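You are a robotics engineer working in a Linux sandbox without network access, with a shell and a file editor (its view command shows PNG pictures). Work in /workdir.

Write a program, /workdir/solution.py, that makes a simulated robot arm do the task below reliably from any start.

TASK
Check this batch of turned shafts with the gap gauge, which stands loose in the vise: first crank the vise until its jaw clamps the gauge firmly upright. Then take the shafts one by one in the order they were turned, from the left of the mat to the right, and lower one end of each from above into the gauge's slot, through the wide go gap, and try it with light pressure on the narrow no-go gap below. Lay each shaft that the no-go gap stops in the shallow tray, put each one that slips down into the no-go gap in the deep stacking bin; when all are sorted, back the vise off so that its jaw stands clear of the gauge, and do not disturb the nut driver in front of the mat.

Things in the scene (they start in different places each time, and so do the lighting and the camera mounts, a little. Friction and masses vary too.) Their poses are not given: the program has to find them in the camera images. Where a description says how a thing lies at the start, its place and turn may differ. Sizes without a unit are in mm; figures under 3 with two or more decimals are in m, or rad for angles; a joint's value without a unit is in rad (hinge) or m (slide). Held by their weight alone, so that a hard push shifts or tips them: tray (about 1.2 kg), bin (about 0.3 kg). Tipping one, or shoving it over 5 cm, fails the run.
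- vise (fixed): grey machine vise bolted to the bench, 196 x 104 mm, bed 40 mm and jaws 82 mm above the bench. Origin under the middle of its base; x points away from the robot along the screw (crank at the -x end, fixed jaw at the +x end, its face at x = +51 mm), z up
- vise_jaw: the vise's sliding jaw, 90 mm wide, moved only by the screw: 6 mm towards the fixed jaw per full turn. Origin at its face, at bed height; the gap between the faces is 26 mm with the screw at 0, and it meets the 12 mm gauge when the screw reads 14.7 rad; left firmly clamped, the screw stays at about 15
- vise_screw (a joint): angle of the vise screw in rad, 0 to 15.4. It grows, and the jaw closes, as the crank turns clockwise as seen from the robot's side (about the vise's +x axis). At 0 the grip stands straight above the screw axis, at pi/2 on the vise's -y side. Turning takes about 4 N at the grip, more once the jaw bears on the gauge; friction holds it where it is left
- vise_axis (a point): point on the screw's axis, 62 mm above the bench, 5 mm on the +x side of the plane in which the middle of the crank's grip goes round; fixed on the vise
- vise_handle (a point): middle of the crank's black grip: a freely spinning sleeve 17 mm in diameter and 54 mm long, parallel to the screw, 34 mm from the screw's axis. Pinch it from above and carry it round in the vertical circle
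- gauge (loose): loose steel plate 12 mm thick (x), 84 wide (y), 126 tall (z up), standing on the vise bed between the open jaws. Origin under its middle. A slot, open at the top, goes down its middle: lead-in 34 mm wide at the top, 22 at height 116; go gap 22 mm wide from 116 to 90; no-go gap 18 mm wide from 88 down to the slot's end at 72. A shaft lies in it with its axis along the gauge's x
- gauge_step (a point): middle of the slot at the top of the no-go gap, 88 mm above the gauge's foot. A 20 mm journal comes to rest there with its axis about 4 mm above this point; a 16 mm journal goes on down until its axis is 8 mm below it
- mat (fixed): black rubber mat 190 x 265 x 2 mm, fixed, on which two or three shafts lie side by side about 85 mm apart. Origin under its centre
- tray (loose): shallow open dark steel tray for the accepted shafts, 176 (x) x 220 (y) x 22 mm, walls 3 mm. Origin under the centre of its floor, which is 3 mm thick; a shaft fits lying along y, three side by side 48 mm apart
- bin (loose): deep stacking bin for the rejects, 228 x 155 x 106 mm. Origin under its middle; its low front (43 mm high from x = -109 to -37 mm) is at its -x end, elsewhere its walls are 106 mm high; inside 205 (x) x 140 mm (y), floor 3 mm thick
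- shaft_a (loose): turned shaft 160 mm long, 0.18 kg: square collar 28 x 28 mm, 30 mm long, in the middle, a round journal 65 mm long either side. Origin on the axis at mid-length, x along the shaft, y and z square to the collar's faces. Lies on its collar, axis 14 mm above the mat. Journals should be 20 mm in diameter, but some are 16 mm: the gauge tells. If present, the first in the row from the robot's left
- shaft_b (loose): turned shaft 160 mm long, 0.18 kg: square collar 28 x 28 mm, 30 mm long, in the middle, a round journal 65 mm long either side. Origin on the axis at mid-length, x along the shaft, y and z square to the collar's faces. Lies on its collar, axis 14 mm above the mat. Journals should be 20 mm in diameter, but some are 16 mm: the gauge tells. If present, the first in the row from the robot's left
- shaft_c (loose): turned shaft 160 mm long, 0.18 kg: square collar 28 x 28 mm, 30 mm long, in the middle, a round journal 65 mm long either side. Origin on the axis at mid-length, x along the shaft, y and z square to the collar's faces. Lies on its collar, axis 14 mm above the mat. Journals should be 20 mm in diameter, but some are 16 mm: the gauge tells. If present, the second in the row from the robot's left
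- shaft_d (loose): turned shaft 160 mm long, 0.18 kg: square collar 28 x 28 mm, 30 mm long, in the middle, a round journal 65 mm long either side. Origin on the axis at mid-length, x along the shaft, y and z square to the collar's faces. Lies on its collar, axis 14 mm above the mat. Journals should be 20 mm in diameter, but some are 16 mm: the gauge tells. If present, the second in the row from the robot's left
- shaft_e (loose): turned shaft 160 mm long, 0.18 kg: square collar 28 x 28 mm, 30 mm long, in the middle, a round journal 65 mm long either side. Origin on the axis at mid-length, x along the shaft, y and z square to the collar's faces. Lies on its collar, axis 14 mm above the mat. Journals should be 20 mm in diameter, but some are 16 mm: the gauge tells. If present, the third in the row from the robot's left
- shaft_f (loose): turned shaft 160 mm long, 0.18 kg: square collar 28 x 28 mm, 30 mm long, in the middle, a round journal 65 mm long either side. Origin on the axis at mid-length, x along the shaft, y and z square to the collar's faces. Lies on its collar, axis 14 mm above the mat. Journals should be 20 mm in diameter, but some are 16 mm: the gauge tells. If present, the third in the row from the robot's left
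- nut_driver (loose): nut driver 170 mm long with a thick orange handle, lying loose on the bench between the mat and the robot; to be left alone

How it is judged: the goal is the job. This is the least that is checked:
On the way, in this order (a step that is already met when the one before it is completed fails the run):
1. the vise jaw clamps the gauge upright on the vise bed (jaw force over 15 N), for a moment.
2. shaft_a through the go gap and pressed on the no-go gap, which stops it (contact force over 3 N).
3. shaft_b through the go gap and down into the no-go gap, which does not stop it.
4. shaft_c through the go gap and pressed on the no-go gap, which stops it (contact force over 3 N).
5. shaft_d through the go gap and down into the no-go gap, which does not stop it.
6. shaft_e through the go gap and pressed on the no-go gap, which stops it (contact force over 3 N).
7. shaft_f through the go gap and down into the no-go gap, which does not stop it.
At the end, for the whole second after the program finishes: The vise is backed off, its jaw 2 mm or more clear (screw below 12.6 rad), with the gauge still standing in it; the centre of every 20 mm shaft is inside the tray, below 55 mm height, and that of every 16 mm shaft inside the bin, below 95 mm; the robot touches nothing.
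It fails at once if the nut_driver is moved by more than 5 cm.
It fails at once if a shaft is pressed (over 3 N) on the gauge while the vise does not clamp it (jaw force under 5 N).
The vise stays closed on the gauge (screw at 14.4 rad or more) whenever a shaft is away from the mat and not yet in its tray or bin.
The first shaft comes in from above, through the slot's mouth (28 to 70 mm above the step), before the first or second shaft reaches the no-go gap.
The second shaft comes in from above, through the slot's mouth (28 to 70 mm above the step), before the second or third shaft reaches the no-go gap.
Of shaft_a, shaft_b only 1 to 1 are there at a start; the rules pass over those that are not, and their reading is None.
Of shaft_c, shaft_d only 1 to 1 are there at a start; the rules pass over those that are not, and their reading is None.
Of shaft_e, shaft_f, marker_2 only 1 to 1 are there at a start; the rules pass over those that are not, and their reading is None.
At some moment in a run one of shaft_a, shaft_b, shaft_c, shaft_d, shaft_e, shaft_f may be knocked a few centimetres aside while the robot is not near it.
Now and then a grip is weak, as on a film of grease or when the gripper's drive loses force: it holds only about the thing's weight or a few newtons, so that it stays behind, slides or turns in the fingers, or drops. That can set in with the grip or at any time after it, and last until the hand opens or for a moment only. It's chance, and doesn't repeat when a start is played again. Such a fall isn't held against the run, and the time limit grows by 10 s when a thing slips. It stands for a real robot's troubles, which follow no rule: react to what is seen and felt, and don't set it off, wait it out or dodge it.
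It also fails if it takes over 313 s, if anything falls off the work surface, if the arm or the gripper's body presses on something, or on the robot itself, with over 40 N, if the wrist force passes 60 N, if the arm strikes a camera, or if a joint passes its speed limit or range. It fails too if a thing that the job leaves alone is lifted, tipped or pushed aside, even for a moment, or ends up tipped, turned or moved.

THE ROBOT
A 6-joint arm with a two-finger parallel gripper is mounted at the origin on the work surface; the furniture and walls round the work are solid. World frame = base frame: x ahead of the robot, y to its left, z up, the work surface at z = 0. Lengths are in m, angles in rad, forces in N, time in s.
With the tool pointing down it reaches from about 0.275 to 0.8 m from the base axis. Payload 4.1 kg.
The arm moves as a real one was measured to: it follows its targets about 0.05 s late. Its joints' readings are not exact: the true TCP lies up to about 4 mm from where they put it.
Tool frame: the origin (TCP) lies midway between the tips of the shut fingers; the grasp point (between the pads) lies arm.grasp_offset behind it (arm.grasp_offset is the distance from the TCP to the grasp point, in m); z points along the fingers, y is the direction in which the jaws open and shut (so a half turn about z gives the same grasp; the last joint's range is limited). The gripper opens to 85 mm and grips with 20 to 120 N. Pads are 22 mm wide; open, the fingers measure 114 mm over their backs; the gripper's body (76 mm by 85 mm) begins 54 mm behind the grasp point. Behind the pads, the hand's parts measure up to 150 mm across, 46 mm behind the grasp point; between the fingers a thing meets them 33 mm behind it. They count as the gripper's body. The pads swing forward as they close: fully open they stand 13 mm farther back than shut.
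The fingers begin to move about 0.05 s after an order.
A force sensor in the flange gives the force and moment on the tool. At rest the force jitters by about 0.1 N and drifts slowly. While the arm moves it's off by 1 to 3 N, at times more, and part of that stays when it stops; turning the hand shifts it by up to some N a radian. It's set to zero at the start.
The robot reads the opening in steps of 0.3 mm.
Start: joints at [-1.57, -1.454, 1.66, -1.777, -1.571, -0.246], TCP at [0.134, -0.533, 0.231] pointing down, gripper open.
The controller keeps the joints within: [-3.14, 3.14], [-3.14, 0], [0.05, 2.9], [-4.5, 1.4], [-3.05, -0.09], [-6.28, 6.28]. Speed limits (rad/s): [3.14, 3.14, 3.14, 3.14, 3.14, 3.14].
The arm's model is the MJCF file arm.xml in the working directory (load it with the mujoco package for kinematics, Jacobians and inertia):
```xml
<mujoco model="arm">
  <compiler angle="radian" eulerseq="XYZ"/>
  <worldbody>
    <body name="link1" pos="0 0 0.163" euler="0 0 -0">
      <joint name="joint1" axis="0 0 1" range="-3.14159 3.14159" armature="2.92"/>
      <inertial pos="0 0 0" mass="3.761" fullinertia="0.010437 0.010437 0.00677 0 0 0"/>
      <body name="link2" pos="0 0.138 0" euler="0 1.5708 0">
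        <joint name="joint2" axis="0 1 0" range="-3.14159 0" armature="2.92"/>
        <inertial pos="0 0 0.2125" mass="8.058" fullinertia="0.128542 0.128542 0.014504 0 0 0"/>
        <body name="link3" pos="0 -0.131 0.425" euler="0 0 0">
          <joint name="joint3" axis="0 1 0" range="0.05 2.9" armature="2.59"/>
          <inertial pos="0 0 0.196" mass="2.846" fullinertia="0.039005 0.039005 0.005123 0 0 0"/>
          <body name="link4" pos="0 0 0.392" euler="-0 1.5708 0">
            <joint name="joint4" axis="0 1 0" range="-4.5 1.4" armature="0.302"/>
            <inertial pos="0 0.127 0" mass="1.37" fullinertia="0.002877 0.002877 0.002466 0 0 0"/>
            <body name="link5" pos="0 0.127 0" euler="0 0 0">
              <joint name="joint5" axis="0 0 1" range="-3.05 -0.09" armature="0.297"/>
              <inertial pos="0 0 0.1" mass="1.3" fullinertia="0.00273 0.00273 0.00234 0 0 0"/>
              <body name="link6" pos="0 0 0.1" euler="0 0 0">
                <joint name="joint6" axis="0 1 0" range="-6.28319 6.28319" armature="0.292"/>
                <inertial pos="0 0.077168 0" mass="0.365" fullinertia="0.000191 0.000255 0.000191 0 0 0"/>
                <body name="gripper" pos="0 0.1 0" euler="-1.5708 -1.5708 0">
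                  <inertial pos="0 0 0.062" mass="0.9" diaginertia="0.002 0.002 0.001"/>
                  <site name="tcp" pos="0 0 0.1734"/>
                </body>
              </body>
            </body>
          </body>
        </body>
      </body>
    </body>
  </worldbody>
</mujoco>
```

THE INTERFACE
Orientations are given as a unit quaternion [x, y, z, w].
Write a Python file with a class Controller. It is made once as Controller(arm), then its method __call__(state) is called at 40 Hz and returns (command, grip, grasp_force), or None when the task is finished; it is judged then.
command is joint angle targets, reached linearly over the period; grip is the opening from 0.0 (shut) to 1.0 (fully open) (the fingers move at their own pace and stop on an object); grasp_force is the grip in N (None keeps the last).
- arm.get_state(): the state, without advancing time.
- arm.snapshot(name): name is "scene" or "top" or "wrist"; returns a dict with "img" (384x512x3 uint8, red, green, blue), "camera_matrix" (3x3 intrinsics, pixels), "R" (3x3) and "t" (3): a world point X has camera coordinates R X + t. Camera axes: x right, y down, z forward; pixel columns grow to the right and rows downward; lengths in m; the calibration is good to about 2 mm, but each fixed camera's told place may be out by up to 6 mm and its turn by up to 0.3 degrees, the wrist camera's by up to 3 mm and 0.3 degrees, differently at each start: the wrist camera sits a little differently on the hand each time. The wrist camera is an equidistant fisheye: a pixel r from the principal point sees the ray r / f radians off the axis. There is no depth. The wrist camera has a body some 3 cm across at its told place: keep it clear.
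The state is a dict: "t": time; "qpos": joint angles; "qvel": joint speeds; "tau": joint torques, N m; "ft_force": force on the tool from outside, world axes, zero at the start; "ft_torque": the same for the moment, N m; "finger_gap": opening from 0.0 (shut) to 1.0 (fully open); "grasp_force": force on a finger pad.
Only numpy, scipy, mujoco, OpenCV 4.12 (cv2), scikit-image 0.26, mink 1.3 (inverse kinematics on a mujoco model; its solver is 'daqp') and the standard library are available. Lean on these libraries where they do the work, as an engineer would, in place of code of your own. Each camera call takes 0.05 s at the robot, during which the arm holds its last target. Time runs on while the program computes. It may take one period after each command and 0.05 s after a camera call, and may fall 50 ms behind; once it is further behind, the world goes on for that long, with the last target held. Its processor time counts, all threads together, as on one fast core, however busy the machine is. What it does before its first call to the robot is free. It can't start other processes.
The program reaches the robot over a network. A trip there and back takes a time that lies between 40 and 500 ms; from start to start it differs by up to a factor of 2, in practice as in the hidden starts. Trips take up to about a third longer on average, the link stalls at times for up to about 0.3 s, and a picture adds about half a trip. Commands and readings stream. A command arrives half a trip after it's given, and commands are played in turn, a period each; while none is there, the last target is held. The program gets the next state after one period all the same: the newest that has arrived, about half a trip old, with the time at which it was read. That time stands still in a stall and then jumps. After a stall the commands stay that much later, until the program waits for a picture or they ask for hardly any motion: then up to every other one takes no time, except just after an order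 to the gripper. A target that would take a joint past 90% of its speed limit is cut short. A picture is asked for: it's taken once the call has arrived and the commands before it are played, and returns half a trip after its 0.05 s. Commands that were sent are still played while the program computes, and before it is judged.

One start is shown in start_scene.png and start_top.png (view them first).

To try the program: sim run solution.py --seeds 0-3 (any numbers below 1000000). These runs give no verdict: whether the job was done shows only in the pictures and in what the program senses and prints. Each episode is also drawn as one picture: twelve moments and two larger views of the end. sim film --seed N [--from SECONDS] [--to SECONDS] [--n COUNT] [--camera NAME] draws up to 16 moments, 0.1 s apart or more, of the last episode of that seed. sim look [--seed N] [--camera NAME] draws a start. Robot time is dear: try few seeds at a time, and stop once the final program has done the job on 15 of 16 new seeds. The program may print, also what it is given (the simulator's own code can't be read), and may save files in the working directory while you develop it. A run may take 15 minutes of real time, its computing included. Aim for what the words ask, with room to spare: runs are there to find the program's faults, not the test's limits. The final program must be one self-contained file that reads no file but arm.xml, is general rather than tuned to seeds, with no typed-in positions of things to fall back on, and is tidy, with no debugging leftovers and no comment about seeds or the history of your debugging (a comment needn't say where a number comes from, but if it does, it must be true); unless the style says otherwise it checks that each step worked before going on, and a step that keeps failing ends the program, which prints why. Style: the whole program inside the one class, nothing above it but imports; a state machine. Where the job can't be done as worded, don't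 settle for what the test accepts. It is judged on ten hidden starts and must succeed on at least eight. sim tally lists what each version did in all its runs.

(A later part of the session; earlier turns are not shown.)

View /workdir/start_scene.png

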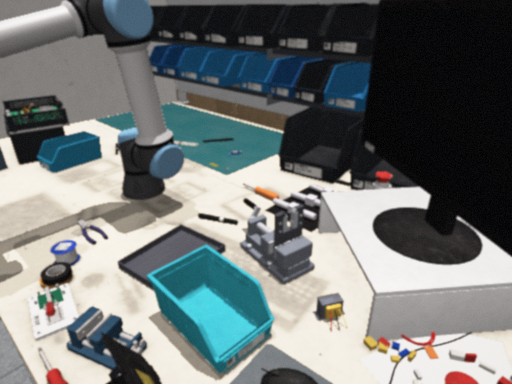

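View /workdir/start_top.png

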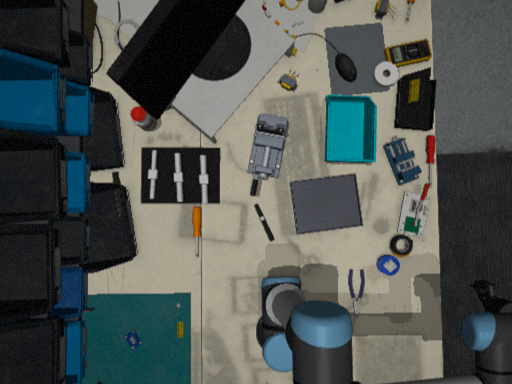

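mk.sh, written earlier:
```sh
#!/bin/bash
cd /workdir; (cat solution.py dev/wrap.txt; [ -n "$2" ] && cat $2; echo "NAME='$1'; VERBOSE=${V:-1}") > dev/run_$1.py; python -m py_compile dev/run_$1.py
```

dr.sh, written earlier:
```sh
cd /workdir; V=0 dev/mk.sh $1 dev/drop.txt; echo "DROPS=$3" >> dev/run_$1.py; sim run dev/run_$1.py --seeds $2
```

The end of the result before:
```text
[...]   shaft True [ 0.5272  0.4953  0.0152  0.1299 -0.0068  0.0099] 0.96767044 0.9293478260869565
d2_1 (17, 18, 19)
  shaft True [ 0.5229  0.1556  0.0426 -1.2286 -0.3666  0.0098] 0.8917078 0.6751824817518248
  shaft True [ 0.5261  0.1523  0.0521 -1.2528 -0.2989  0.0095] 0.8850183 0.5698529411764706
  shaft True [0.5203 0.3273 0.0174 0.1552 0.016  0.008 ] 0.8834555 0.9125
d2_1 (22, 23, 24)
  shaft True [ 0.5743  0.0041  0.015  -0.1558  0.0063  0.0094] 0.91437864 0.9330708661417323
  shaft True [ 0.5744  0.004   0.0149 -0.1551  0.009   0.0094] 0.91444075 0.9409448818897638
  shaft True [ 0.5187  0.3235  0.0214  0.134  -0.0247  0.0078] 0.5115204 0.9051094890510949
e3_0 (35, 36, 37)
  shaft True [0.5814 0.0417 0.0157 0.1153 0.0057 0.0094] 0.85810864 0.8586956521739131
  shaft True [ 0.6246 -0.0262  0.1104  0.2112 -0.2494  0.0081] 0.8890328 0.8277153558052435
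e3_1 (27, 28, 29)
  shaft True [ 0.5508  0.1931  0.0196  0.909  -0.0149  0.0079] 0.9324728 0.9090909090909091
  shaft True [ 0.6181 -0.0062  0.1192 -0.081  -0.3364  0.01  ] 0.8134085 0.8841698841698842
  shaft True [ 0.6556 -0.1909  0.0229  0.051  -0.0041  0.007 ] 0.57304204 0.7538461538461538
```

```bash
cd /workdir && wc -l solution.py && sed -n 1,480p solution.py
```

```bash
cd /workdir && sed -n 480,1100p solution.py
```

```bash
cd /workdir && cat dev/mk.sh dev/wrap.txt dev/dr.sh dev/ed.py dev/notes.py dev/off.py; ls dev dev/runs; sim tally
```

```text
1144 solution.py
import itertools

import cv2
import mink
import mujoco
import numpy as np
from scipy.optimize import least_squares


class Controller:
    """Clamps the gap gauge in the vise, tries each shaft in it, sorts the shafts and frees the gauge.

    A state machine: each state is a generator that yields once per control period and returns
    the next state's name. Fixtures have poses (x, y, z, yaw), shafts (x, y, z, yaw, pitch,
    journal radius); the hand's attitude is (yaw, pitch, roll) from pointing straight down.
    """

    DT = 0.025
    UP = np.array([0.0, 0.0, 1.0])
    TRIES = 5

    STROKE = 0.085
    TRAVEL_Z = 0.185
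    HOLD_DEPTH = 0.008                  # how far the fingertips reach past a held shaft's axis

    # The furniture beside the mat, which the hand keeps out of.
    OPEN_SPACE = (0.54, 0.44)           # greatest x (over the mat) and y of the raised hand
    FURNITURE_EDGES = (
        *(((0.255, 0.468, z), (0.485, 0.505, z)) for z in (0.01, 0.03, 0.05, 0.068)),       # parts bins
        *(((0.485, 0.505, z), (0.75, 0.535, z)) for z in (0.01, 0.03, 0.05, 0.068)),
        ((0.25, 0.53, 0.25), (0.75, 0.53, 0.25)),                                           # shelf
        ((0.624, 0.208, 0.126), (0.76, 0.35, 0.126)), ((0.624, 0.208, 0.126), (0.76, 0.09, 0.126)),  # riser
        ((0.624, 0.208, 0.0), (0.624, 0.208, 0.126)),
        ((0.65, 0.355, 0.23), (0.76, 0.27, 0.23)), ((0.65, 0.355, 0.23), (0.75, 0.45, 0.23)))        # monitor

    CRANK_X, CRANK_Z, CRANK_R = -0.149, 0.062, 0.034
    JAW_PER_RAD = 0.006 / (2 * np.pi)
    SCREW_CLAMPED, SCREW_FREE = 15.03, 11.4
    GAUGE_TOP = 0.166
    STOPPED_Z, THROUGH_Z = 0.132, 0.120  # a journal's axis on the no-go gap, and at the slot's end
    BIN, MAT, TRAY = np.array([0.228, 0.155]), np.array([0.19, 0.265]), np.array([0.176, 0.22])
    VISE_BLOCKS = (                     # x from, x to, y from, y to, top; with the gauge clamped
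        (-0.098, 0.098, -0.052, 0.052, 0.014), (-0.067, -0.053, -0.052, 0.052, 0.021),
        (-0.095, 0.091, -0.038, 0.038, 0.04), (-0.001, 0.091, -0.045, 0.045, 0.082),
        (-0.095, -0.075, -0.028, 0.028, 0.078), (-0.115, 0.0, -0.007, 0.007, 0.07),
        (-0.116, -0.095, -0.012, 0.012, 0.074), (-0.176, -0.108, -0.031, -0.013, 0.046),
        (0.039, 0.051, -0.048, 0.048, 0.166))

    class Fault(Exception):
        """A step did not work: why, and the state to go on from (by default the same one)."""

        def __init__(self, why, resume=None):
            super().__init__(why)
            self.resume = resume

    def __init__(self, arm):
        self.arm = arm
        self.model = mujoco.MjModel.from_xml_path('arm.xml')
        self.data = mujoco.MjData(self.model)
        self.ik = mink.Configuration(self.model)
        self.ik_task = mink.FrameTask('tcp', 'site', 1.0, 1.0)
        self.rng = np.random.default_rng(0)
        self.states = {name: getattr(self, name) for name in (
            'survey', 'find_vise', 'clamp', 'inspect', 'choose', 'pick', 'gauge', 'lay',
            'set_down', 'search', 'recount', 'unclamp')}
        self.state = 'survey'
        self.failures = dict.fromkeys(self.states, 0)
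        self.machine = self.run()

        self.now = self.fresh = self.tcp = self.tool = None     # the latest readings
        self.goal = self.attitude = None                        # the commanded pose
        self.grip, self.grip_force = 1.0, 40.0
        self.force_zero = np.zeros(3)
        self.holding = False

        self.camera_shift = np.zeros(3)
        self.steel_look = None
        self.bin = self.mat = self.tray = self.vise = None
        self.screw = self.gauge_y = self.clamped_at = None
        self.after_clamp = 'inspect'
        self.waiting, self.in_tray, self.loose = [], [], np.empty((0, 3))
        self.rejects, self.bin_cover = 0, 0.0
        self.shaft = self.shaft_views = None                    # the shaft being worked on
        self.accepted = self.doubted = self.lost_at = None
        self.grasp = self.in_tool = None                        # how it is held, and where in the tool's frame

    def __call__(self, state):
        first = self.now is None
        self.fresh = first or state['t'] > self.now['t']
        self.now = state
        self.data.qpos[:] = state['qpos']
        mujoco.mj_kinematics(self.model, self.data)
        self.tcp, self.tool = self.data.site_xpos[0].copy(), self.data.site_xmat[0].reshape(3, 3).copy()
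        if first:
            self.ik.update(state['qpos'])
            self.goal = self.tcp.copy()
            self.attitude = np.array([np.arctan2(self.tool[1, 0], self.tool[0, 0]), 0.0, 0.0])
        try:
            if self.holding and self.gap() < 0.01:
                self.holding, self.lost_at = False, self.tcp.copy()
                self.machine.throw(self.Fault('the shaft has slipped from the fingers', 'search'))
            else:
                next(self.machine)
        except StopIteration:
            return None
        return self.ik.q.copy(), self.grip, self.grip_force

    def run(self):
        while self.state != 'done':
            try:
                self.state = yield from self.states[self.state]()
            except self.Fault as fault:
                self.say(f'{self.state}: {fault}')
                self.failures[self.state] += 1
                if self.failures[self.state] >= self.TRIES:
                    self.say(f'giving up: {self.state} failed {self.TRIES} times')
                    return
                self.state = fault.resume or self.state
        self.say('all shafts are sorted and the gauge is free')

    def say(self, text):
        print(f"{self.now['t']:6.1f} s  {text}")

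    def note(self, *a):
        pass

    # ------------------------------------------------------------------ states

    def survey(self):
        """Finds roughly where everything stands, while the arm is out of the top camera's way."""
        self.bin, self.mat, self.tray, self.vise = self.find_layout((yield from self.look('top')))
        yield from self.move(self.at(self.tray, 0, -0.08, 0.25), self.attitude / 2)
        return 'find_vise'

    def find_vise(self):
        views = yield from self.view_vise()
        self.calibrate(views)
        vise, share = self.fit_fixture(views, self.vise_edges, self.vise, 0.02 + 0.01 * self.failures['find_vise'])
        self.note('vise', vise, share)
        if share < 0.45:
            raise self.Fault('the wrist camera does not see the vise')
        self.vise = vise
        self.mat[2] = self.tray[2] = self.bin[2] = vise[2]
        self.screw = self.find_screw(views)
        return 'clamp'

    def clamp(self):
        """Cranks the vise tight. The screw creeps back under load, so this is repeated for each shaft."""
        reached, push = yield from self.crank(self.SCREW_CLAMPED)
        if reached < self.SCREW_CLAMPED - 0.15 or push < 15:
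            raise self.Fault(f'not tight: screw at about {reached:.2f} rad, {push:.0f} N at the grip')
        self.clamped_at = self.now['t']
        self.say(f'vise tight: screw at about {reached:.2f} rad, {push:.0f} N at the grip')
        return self.after_clamp

    def inspect(self):
        """Looks that the gauge is clamped upright, and measures its place, the tray's and the bin's."""
        views = yield from self.view_vise()
        screw = self.find_screw(views)
        if screw < self.SCREW_CLAMPED - 0.2:
            raise self.Fault(f'the screw stands at only {screw:.2f} rad', 'clamp')
        self.gauge_y, share = self.find_gauge(views[0], 0.0, 0.016)
        if share < 0.4:
            raise self.Fault('the gauge is not seen upright between the jaws')
        yield from self.view_bin()
        yield from self.view_tray()
        return 'choose'

    def choose(self):
        """Takes the leftmost shaft that is still on or by the mat."""
        tries = self.failures['choose']
        views = yield from self.view_around(self.mat[:3], ((-0.03, -0.05), (-0.07, 0.05)), 0.19 + 0.02 * tries)
        if self.steel_look is None:
            self.learn_steel(views[0])
        shafts = [s for s in self.find_shafts(views, self.mat[:3], 0.21, (0.016,), 0.55 - 0.05 * tries)
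                  if not self.inside(self.tray, self.TRAY, s)]
        marker, nut_driver = self.find_loose(views[0])
        self.loose = np.vstack([marker, nut_driver])
        expected = len(self.waiting) if self.shaft is not None else 3 - (len(marker) > 60 or tries > 2)
        if len(shafts) < expected:
            raise self.Fault(f'{len(shafts)} shafts in sight by the mat, {expected} expected')
        if not shafts:
            return 'recount'
        *self.waiting, self.shaft = sorted(shafts, key=lambda s: self.within(self.mat, s[:3])[1])
        self.shaft_views, self.accepted, self.doubted = views, None, None
        return 'pick'

    def pick(self):
        """Grips the shaft by its collar's flats or, where those are hemmed in, in a way that will free it."""
        self.lost_at = self.shaft[:3].copy()
        near_vise = self.shaft[1] < self.mat[1] - 0.16 or self.shaft[2] > 0.04
        height = max(0.19, self.shaft[2] + 0.1) if near_vise else 0.11
        views = yield from self.view_around(self.shaft[:3], ((-0.04, 0.0),), height)
        shaft, share = self.fit_shaft(self.shaft_views + views, self.shaft)
        close_share = self.fit(views, self.shaft_edges, shaft, [1e-3, 1e-3, 1e-4, 1e-2, 1e-4, 1e-4], (2,))[1]
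        self.note('pick', shaft, share, close_share)
        if close_share < 0.45:
            raise self.Fault('the shaft is no longer where it was', 'search')
        if shaft[2] < self.vise[2] + 0.022 and abs(shaft[4]) < 0.06:
            shaft[2], shaft[4] = self.vise[2] + 0.016, 0.0
        if not self.inside(self.mat, self.MAT - 0.04, shaft):
            shaft[5] = self.shaft[5]
        self.shaft = shaft

        self.grasp, position, attitude, opening = self.plan_grasp(shaft)
        self.in_tool = (shaft[:3] - position) @ self.hand(attitude)
        back = -self.hand(attitude)[:, 2]
        self.grip = opening / self.STROKE
        if near_vise or np.abs(attitude - self.attitude).max() > 0.6:
            yield from self.rise()
            yield from self.move(self.in_the_open(position + back * max(0.08, (0.18 - position[2]) / back[2])), attitude)
        by_touch = self.grasp == 'shoulders'
        yield from self.move(position + (0.02 if by_touch else 0.035) * back, attitude)
        yield from self.tare()
        if by_touch:
            touched = yield from self.feel(position - 0.008 * back, 0.008, 4)
        else:
            touched = yield from self.feel(position, 0.02, 7)
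        if touched and (self.tcp - position) @ back > 0.005:
            yield from self.withdraw()
            raise self.Fault('something is in the way of the fingers', 'search')
        if touched:
            yield from self.move(self.goal + (0.0014 if by_touch else 0.002) * back)
        yield from self.fingers(0.0, 50 if by_touch else 90)
        self.holding = True
        self.note('gripped', self.gap(), self.force(), touched, self.tcp - position)
        yield from self.move(self.goal + 0.04 * back, speed=0.06)
        yield from self.rise()
        if self.grasp != 'flats':
            self.say(f'the shaft was hemmed in: moving it to a free place by its {self.grasp}')
            return 'set_down'
        return 'gauge' if self.accepted is None else 'lay'

    def gauge(self):
        """Lowers the journal into the slot until it is stopped; the height gives the verdict."""
        def over(height):
            return self.at(self.vise, -0.005, self.gauge_y, height)

        yield from self.move(over(self.TRAVEL_Z), (self.vise[3], 0, 0))
        view = yield from self.look()
        if not self.held_squarely(view):
            raise self.Fault('the shaft has shifted in the fingers', 'set_down')
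        gauge_y, share = self.find_gauge(view, self.gauge_y, 0.0012)
        if share > 0.5:
            self.gauge_y = gauge_y

        yield from self.move(over(self.GAUGE_TOP))
        yield from self.tare()
        pressed = yield from self.press_into_slot()
        height = self.tcp[2] + self.HOLD_DEPTH - self.vise[2]
        self.note('pressed', pressed, height, self.force(), self.within(self.vise, self.tcp)[1] - self.gauge_y)
        yield from self.move(self.goal + 0.045 * self.UP, speed=0.05)
        yield from self.rise()

        stopped = height > (self.STOPPED_Z + self.THROUGH_Z) / 2
        if not pressed or height > self.STOPPED_Z + 0.007:
            raise self.Fault(f'no clean reading (axis at {height * 1000:.0f} mm)', 'set_down')
        if stopped != (self.shaft[5] > 0.009) and stopped != self.doubted:
            self.doubted = stopped
            raise self.Fault('the reading does not fit the look of the journal: trying it again', 'set_down')
        self.accepted = stopped
        self.say(f"axis at {height * 1000:.1f} mm: the no-go gap {'stops' if stopped else 'passes'} the shaft")
        return 'lay'

    def lay(self):
        """Lays the shaft in the tray or the bin and looks that it is there."""
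        if self.accepted:
            places = [(self.at(self.tray, x, y, 0.017), (self.tray[3] - np.pi / 2, 0, roll))
                      for roll in (0.0, 0.15, 0.3) for x, y in ((-0.048, 0.015), (0.0, -0.015), (0.048, 0.015))]
            spot, attitude = self.roomiest(places, 0.003)
            start, end = 0.036 if self.in_tray else 0.015, -0.006
            yield from self.move(self.at(self.tray, 0.04, 0.1, self.TRAVEL_Z), (self.tray[3] - 0.5, 0, 0))
        else:
            attitude = (self.bin[3], 0, 0)
            spot = self.at(self.bin, (0.0, 0.012, -0.012)[self.rejects % 3], 0, 0.017)
            start, end = 0.03 + 0.02 * self.rejects, 0.01
        spot = spot + self.HOLD_DEPTH * self.hand(attitude)[:, 2]
        yield from self.move((*spot[:2], self.TRAVEL_Z), (attitude[0], 0, 0))
        if not self.held_squarely((yield from self.look())):
            self.say('the shaft has shifted in the fingers: lowering it with care')
            start = max(start, 0.06)
        yield from self.move(spot + start * self.UP, attitude)
        yield from self.tare()
        touched = yield from self.feel(spot + end * self.UP, 0.012, 5)
        self.note('laid', touched, self.tcp - spot, self.force())
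        self.lost_at = spot
        yield from self.let_go()

        if self.accepted:
            shafts = yield from self.shafts_in_tray()
            if len(shafts) <= len(self.in_tray):
                raise self.Fault('the shaft is not seen in the tray', 'search')
            self.in_tray = shafts
        else:
            cover = self.steel_in_bin((yield from self.view_bin()))
            if cover < 0.5:
                raise self.Fault('the shaft is not seen in the bin', 'search')
            self.rejects, self.bin_cover = self.rejects + 1, cover
        return self.shaft_sorted()

    def shaft_sorted(self):
        self.say(f"the shaft is in the {'tray' if self.accepted else 'bin'}")
        self.failures = dict(dict.fromkeys(self.states, 0), recount=self.failures['recount'])
        self.after_clamp = 'choose'
        return 'clamp' if self.waiting else 'choose'

    def set_down(self):
        """Puts a badly held shaft on a free part of the mat, to be gripped afresh."""
        places = [(self.at(self.mat, -0.01, y, 0.016), (self.mat[3], 0, 0)) for y in np.arange(-0.09, 0.091, 0.01)]
        self.lost_at, _ = self.roomiest(places, 0.018)
        yaw = self.mat[3] + (np.pi / 2 if self.grasp == 'shoulders' else 0)
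        attitude = (yaw + np.pi * round((self.attitude[0] - yaw) / np.pi), 0, 0)
        spot = self.lost_at - self.hand(attitude) @ self.in_tool
        yield from self.move(self.in_the_open((*spot[:2], self.TRAVEL_Z)), attitude)
        yield from self.move(spot + (0.05 if self.grasp == 'flats' else 0.025) * self.UP)
        yield from self.tare()
        yield from self.feel(spot - 0.004 * self.UP, 0.016, 6)
        yield from self.let_go()
        return 'search'

    def search(self):
        """Looks for the shaft round the place where it left the hand, then farther out."""
        if self.goal[2] < self.TRAVEL_Z - 0.01:
            yield from self.let_go()
        ring = ((0, 0), (0, 0.12), (0, -0.12), (-0.12, 0), (0.08, 0))[self.failures['search'] % 5]
        centre = np.array([*(self.lost_at[:2] + ring), self.vise[2]])
        views = yield from self.view_around(centre, ((-0.01, 0.0), (-0.06, -0.06), (-0.06, 0.06)), 0.23)
        shafts = self.find_shafts(views, centre, 0.19, (0.016, 0.06, 0.11))
        strays = [s for s in shafts
                  if not ((self.rejects or self.accepted is False) and self.inside(self.bin, self.BIN, s) and s[2] < 0.09)
                  and all(np.linalg.norm(s[:3] - known[:3]) > 0.014 for known in self.waiting + self.in_tray)]
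        if not strays:
            if self.accepted is False and self.inside(self.bin, self.BIN + 0.08, self.lost_at):
                cover = self.steel_in_bin((yield from self.view_bin()))
                if cover > self.bin_cover + 0.3:
                    self.rejects, self.bin_cover = self.rejects + 1, cover
                    return self.shaft_sorted()
            raise self.Fault('the shaft is not in sight')

        def novelty(s):
            moved = min([np.linalg.norm(s[:3] - known[:3]) for known in self.waiting + self.in_tray] + [0.07])
            return 2 * moved - np.linalg.norm(s[:2] - self.lost_at[:2])

        stray = max(strays, key=novelty)
        self.shaft, self.shaft_views = np.append(stray[:5], self.shaft[5]), views
        self.failures['search'] = 0
        others = [s for s in shafts if s is not stray]
        self.waiting = [self.seen_again(known, others) for known in self.waiting]
        self.in_tray = [self.seen_again(known, others) for known in self.in_tray]
        if self.accepted and self.lies_in_tray(self.shaft):
            self.in_tray.append(self.shaft)
            return self.shaft_sorted()
        if self.accepted is None and self.now['t'] > self.clamped_at + 45 and self.inside(self.mat, self.MAT, stray):
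            self.after_clamp = 'pick'
            return 'clamp'
        return 'pick'

    def recount(self):
        """Looks that no accepted shaft has been knocked out of the tray in the meantime."""
        shafts = (yield from self.shafts_in_tray()) if self.in_tray else []
        if len(shafts) < len(self.in_tray):
            self.shaft, self.lost_at, self.accepted = self.in_tray[-1], self.tray[:3].copy(), True
            self.in_tray = shafts
            raise self.Fault('a shaft is missing from the tray', 'search')
        return 'unclamp'

    def unclamp(self):
        yield from self.crank(self.SCREW_FREE)
        views = yield from self.view_vise()
        self.screw = self.find_screw(views)
        if self.screw > self.SCREW_FREE + 0.6:
            raise self.Fault(f'the jaw is not clear yet: screw at {self.screw:.2f} rad')
        if self.find_gauge(views[0], self.gauge_y, 0.004)[1] < 0.25:
            raise self.Fault('the gauge is not seen standing in the vise')
        self.say(f'vise backed off: screw at {self.screw:.2f} rad')
        return 'done'

    # ------------------------------------------------------------------ skills

    def crank(self, target):
        """Pinches the grip and carries it round until the screw reads target or binds.

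        The path gives way to all force across it. Returns the angle reached and the last push.
        """
        if self.screw is None:
            self.screw = self.find_screw((yield from self.view_vise(whole=False)))
        axes, angle, self.screw = self.turn(self.vise[3]), self.screw, None
        way = 1 if target == self.SCREW_CLAMPED else -1

        def circle(a):
            return self.at(self.vise, self.CRANK_X - 0.002, *self.crank_point(a)) - 0.015 * self.UP

        def tangent(a):
            return axes @ (0, -np.cos(a), -np.sin(a))

        self.grip = 0.04 / self.STROKE
        yield from self.move((*circle(angle)[:2], 0.15), (self.vise[3], 0, 0))
        yield from self.move(circle(angle) + 0.03 * self.UP)
        yield from self.tare()
        reached, push = angle, 0.0
        if not (yield from self.feel(circle(angle), 0.025, 7)):
            yield from self.tare()
            yield from self.fingers(0.0, 60)
            give, rate = np.zeros(3), 0.0
            for _ in range(int((abs(target - angle) / 0.3 + 12) / self.DT)):
                reached = angle + (self.tcp - give - circle(angle)) @ tangent(angle) / self.CRANK_R
                push = -self.force() @ tangent(reached)
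                strain = self.force() + push * tangent(reached)
                tight = reached > 14.5
                if (way * (target - reached) < 0.01 or abs(push) > (34 if tight else 14)
                        or np.linalg.norm(strain) > (20 if tight else 13) or not 0.011 < self.gap() < 0.02):
                    break
                if self.fresh:
                    give += 6e-6 * np.clip(strain, -10, 10)
                rate += np.clip((0.16 if angle > 14.45 else 0.75) - rate, -0.04, 0.04)
                if way * (angle - reached) < 0.35 * rate + 0.08:
                    angle += way * rate * self.DT
                self.aim(circle(angle) + give)
                yield
            self.note('crank', reached, push, strain, give, self.gap())
            self.aim(self.tcp)
        yield from self.fingers(0.04)
        yield from self.rise()
        return reached, push

    def press_into_slot(self):
        """Sinks the journal, giving way sideways; True once it bears on the gauge with light pressure."""
        sideways = self.turn(self.vise[3])[:, 1]
        bearing = 0
        for _ in range(int(22 / self.DT)):
            height = self.goal[2] + self.HOLD_DEPTH - self.vise[2]
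            up, side = self.force()[2], self.force() @ sideways
            if self.fresh:
                bearing = bearing + 1 if up > 5.5 and abs(side) < 0.6 * up else 0
                speed = np.interp(height, (self.STOPPED_Z + 0.006, self.STOPPED_Z + 0.012), (0.004, 0.014))
                sink = speed * np.clip(1 - max(up, abs(side)) / 8, -0.5, 1)
                slide = 4e-4 * np.clip(side - np.clip(side, -0.8, 0.8), -6, 6)
                self.aim(self.goal + self.DT * (slide * sideways - sink * self.UP))
            if bearing >= 20:
                return True
            if height < self.THROUGH_Z - 0.006:
                break
            yield
        return False

    def let_go(self):
        self.holding = False
        yield from self.fingers(min(self.gap() + 0.011, self.STROKE))
        yield from self.withdraw()

    def withdraw(self):
        yield from self.move(self.goal - 0.04 * self.hand(self.attitude)[:, 2], speed=0.1)
        yield from self.rise()

    def rise(self):
        yield from self.move(self.in_the_open((*self.goal[:2], max(self.goal[2], self.TRAVEL_Z))))

    def in_the_open(self, point):
        x, y, z = point
        return np.array([min(x, self.OPEN_SPACE[0]) if y > self.mat[1] - 0.14 else x, min(y, self.OPEN_SPACE[1]), z])

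    def view_around(self, centre, offsets, height):
        """Wrist pictures from several places about centre, with the hand open."""
        self.grip, views = 1.0, []
        for offset in offsets:
            yield from self.move(self.in_the_open((*(centre[:2] + offset), height)), (0, 0, 0))
            views.append((yield from self.look()))
        return views

    def view_vise(self, whole=True):
        """Two pictures of the crank, after one of the whole vise if that is asked for."""
        self.grip, views = 1.0, []
        for point in [(-0.04, 0.0, 0.22)] * whole + [(-0.12, -0.045, 0.2), (-0.12, 0.035, 0.2)]:
            yield from self.move(self.at(self.vise, *point), (self.vise[3], 0, 0))
            views.append((yield from self.look()))
        return views

    def view_tray(self):
        views = yield from self.view_around(self.tray[:3], ((-0.06, 0.02), (-0.02, -0.02)), 0.2)
        tray, share = self.fit_fixture(views, self.tray_edges, self.tray, 0.016)
```

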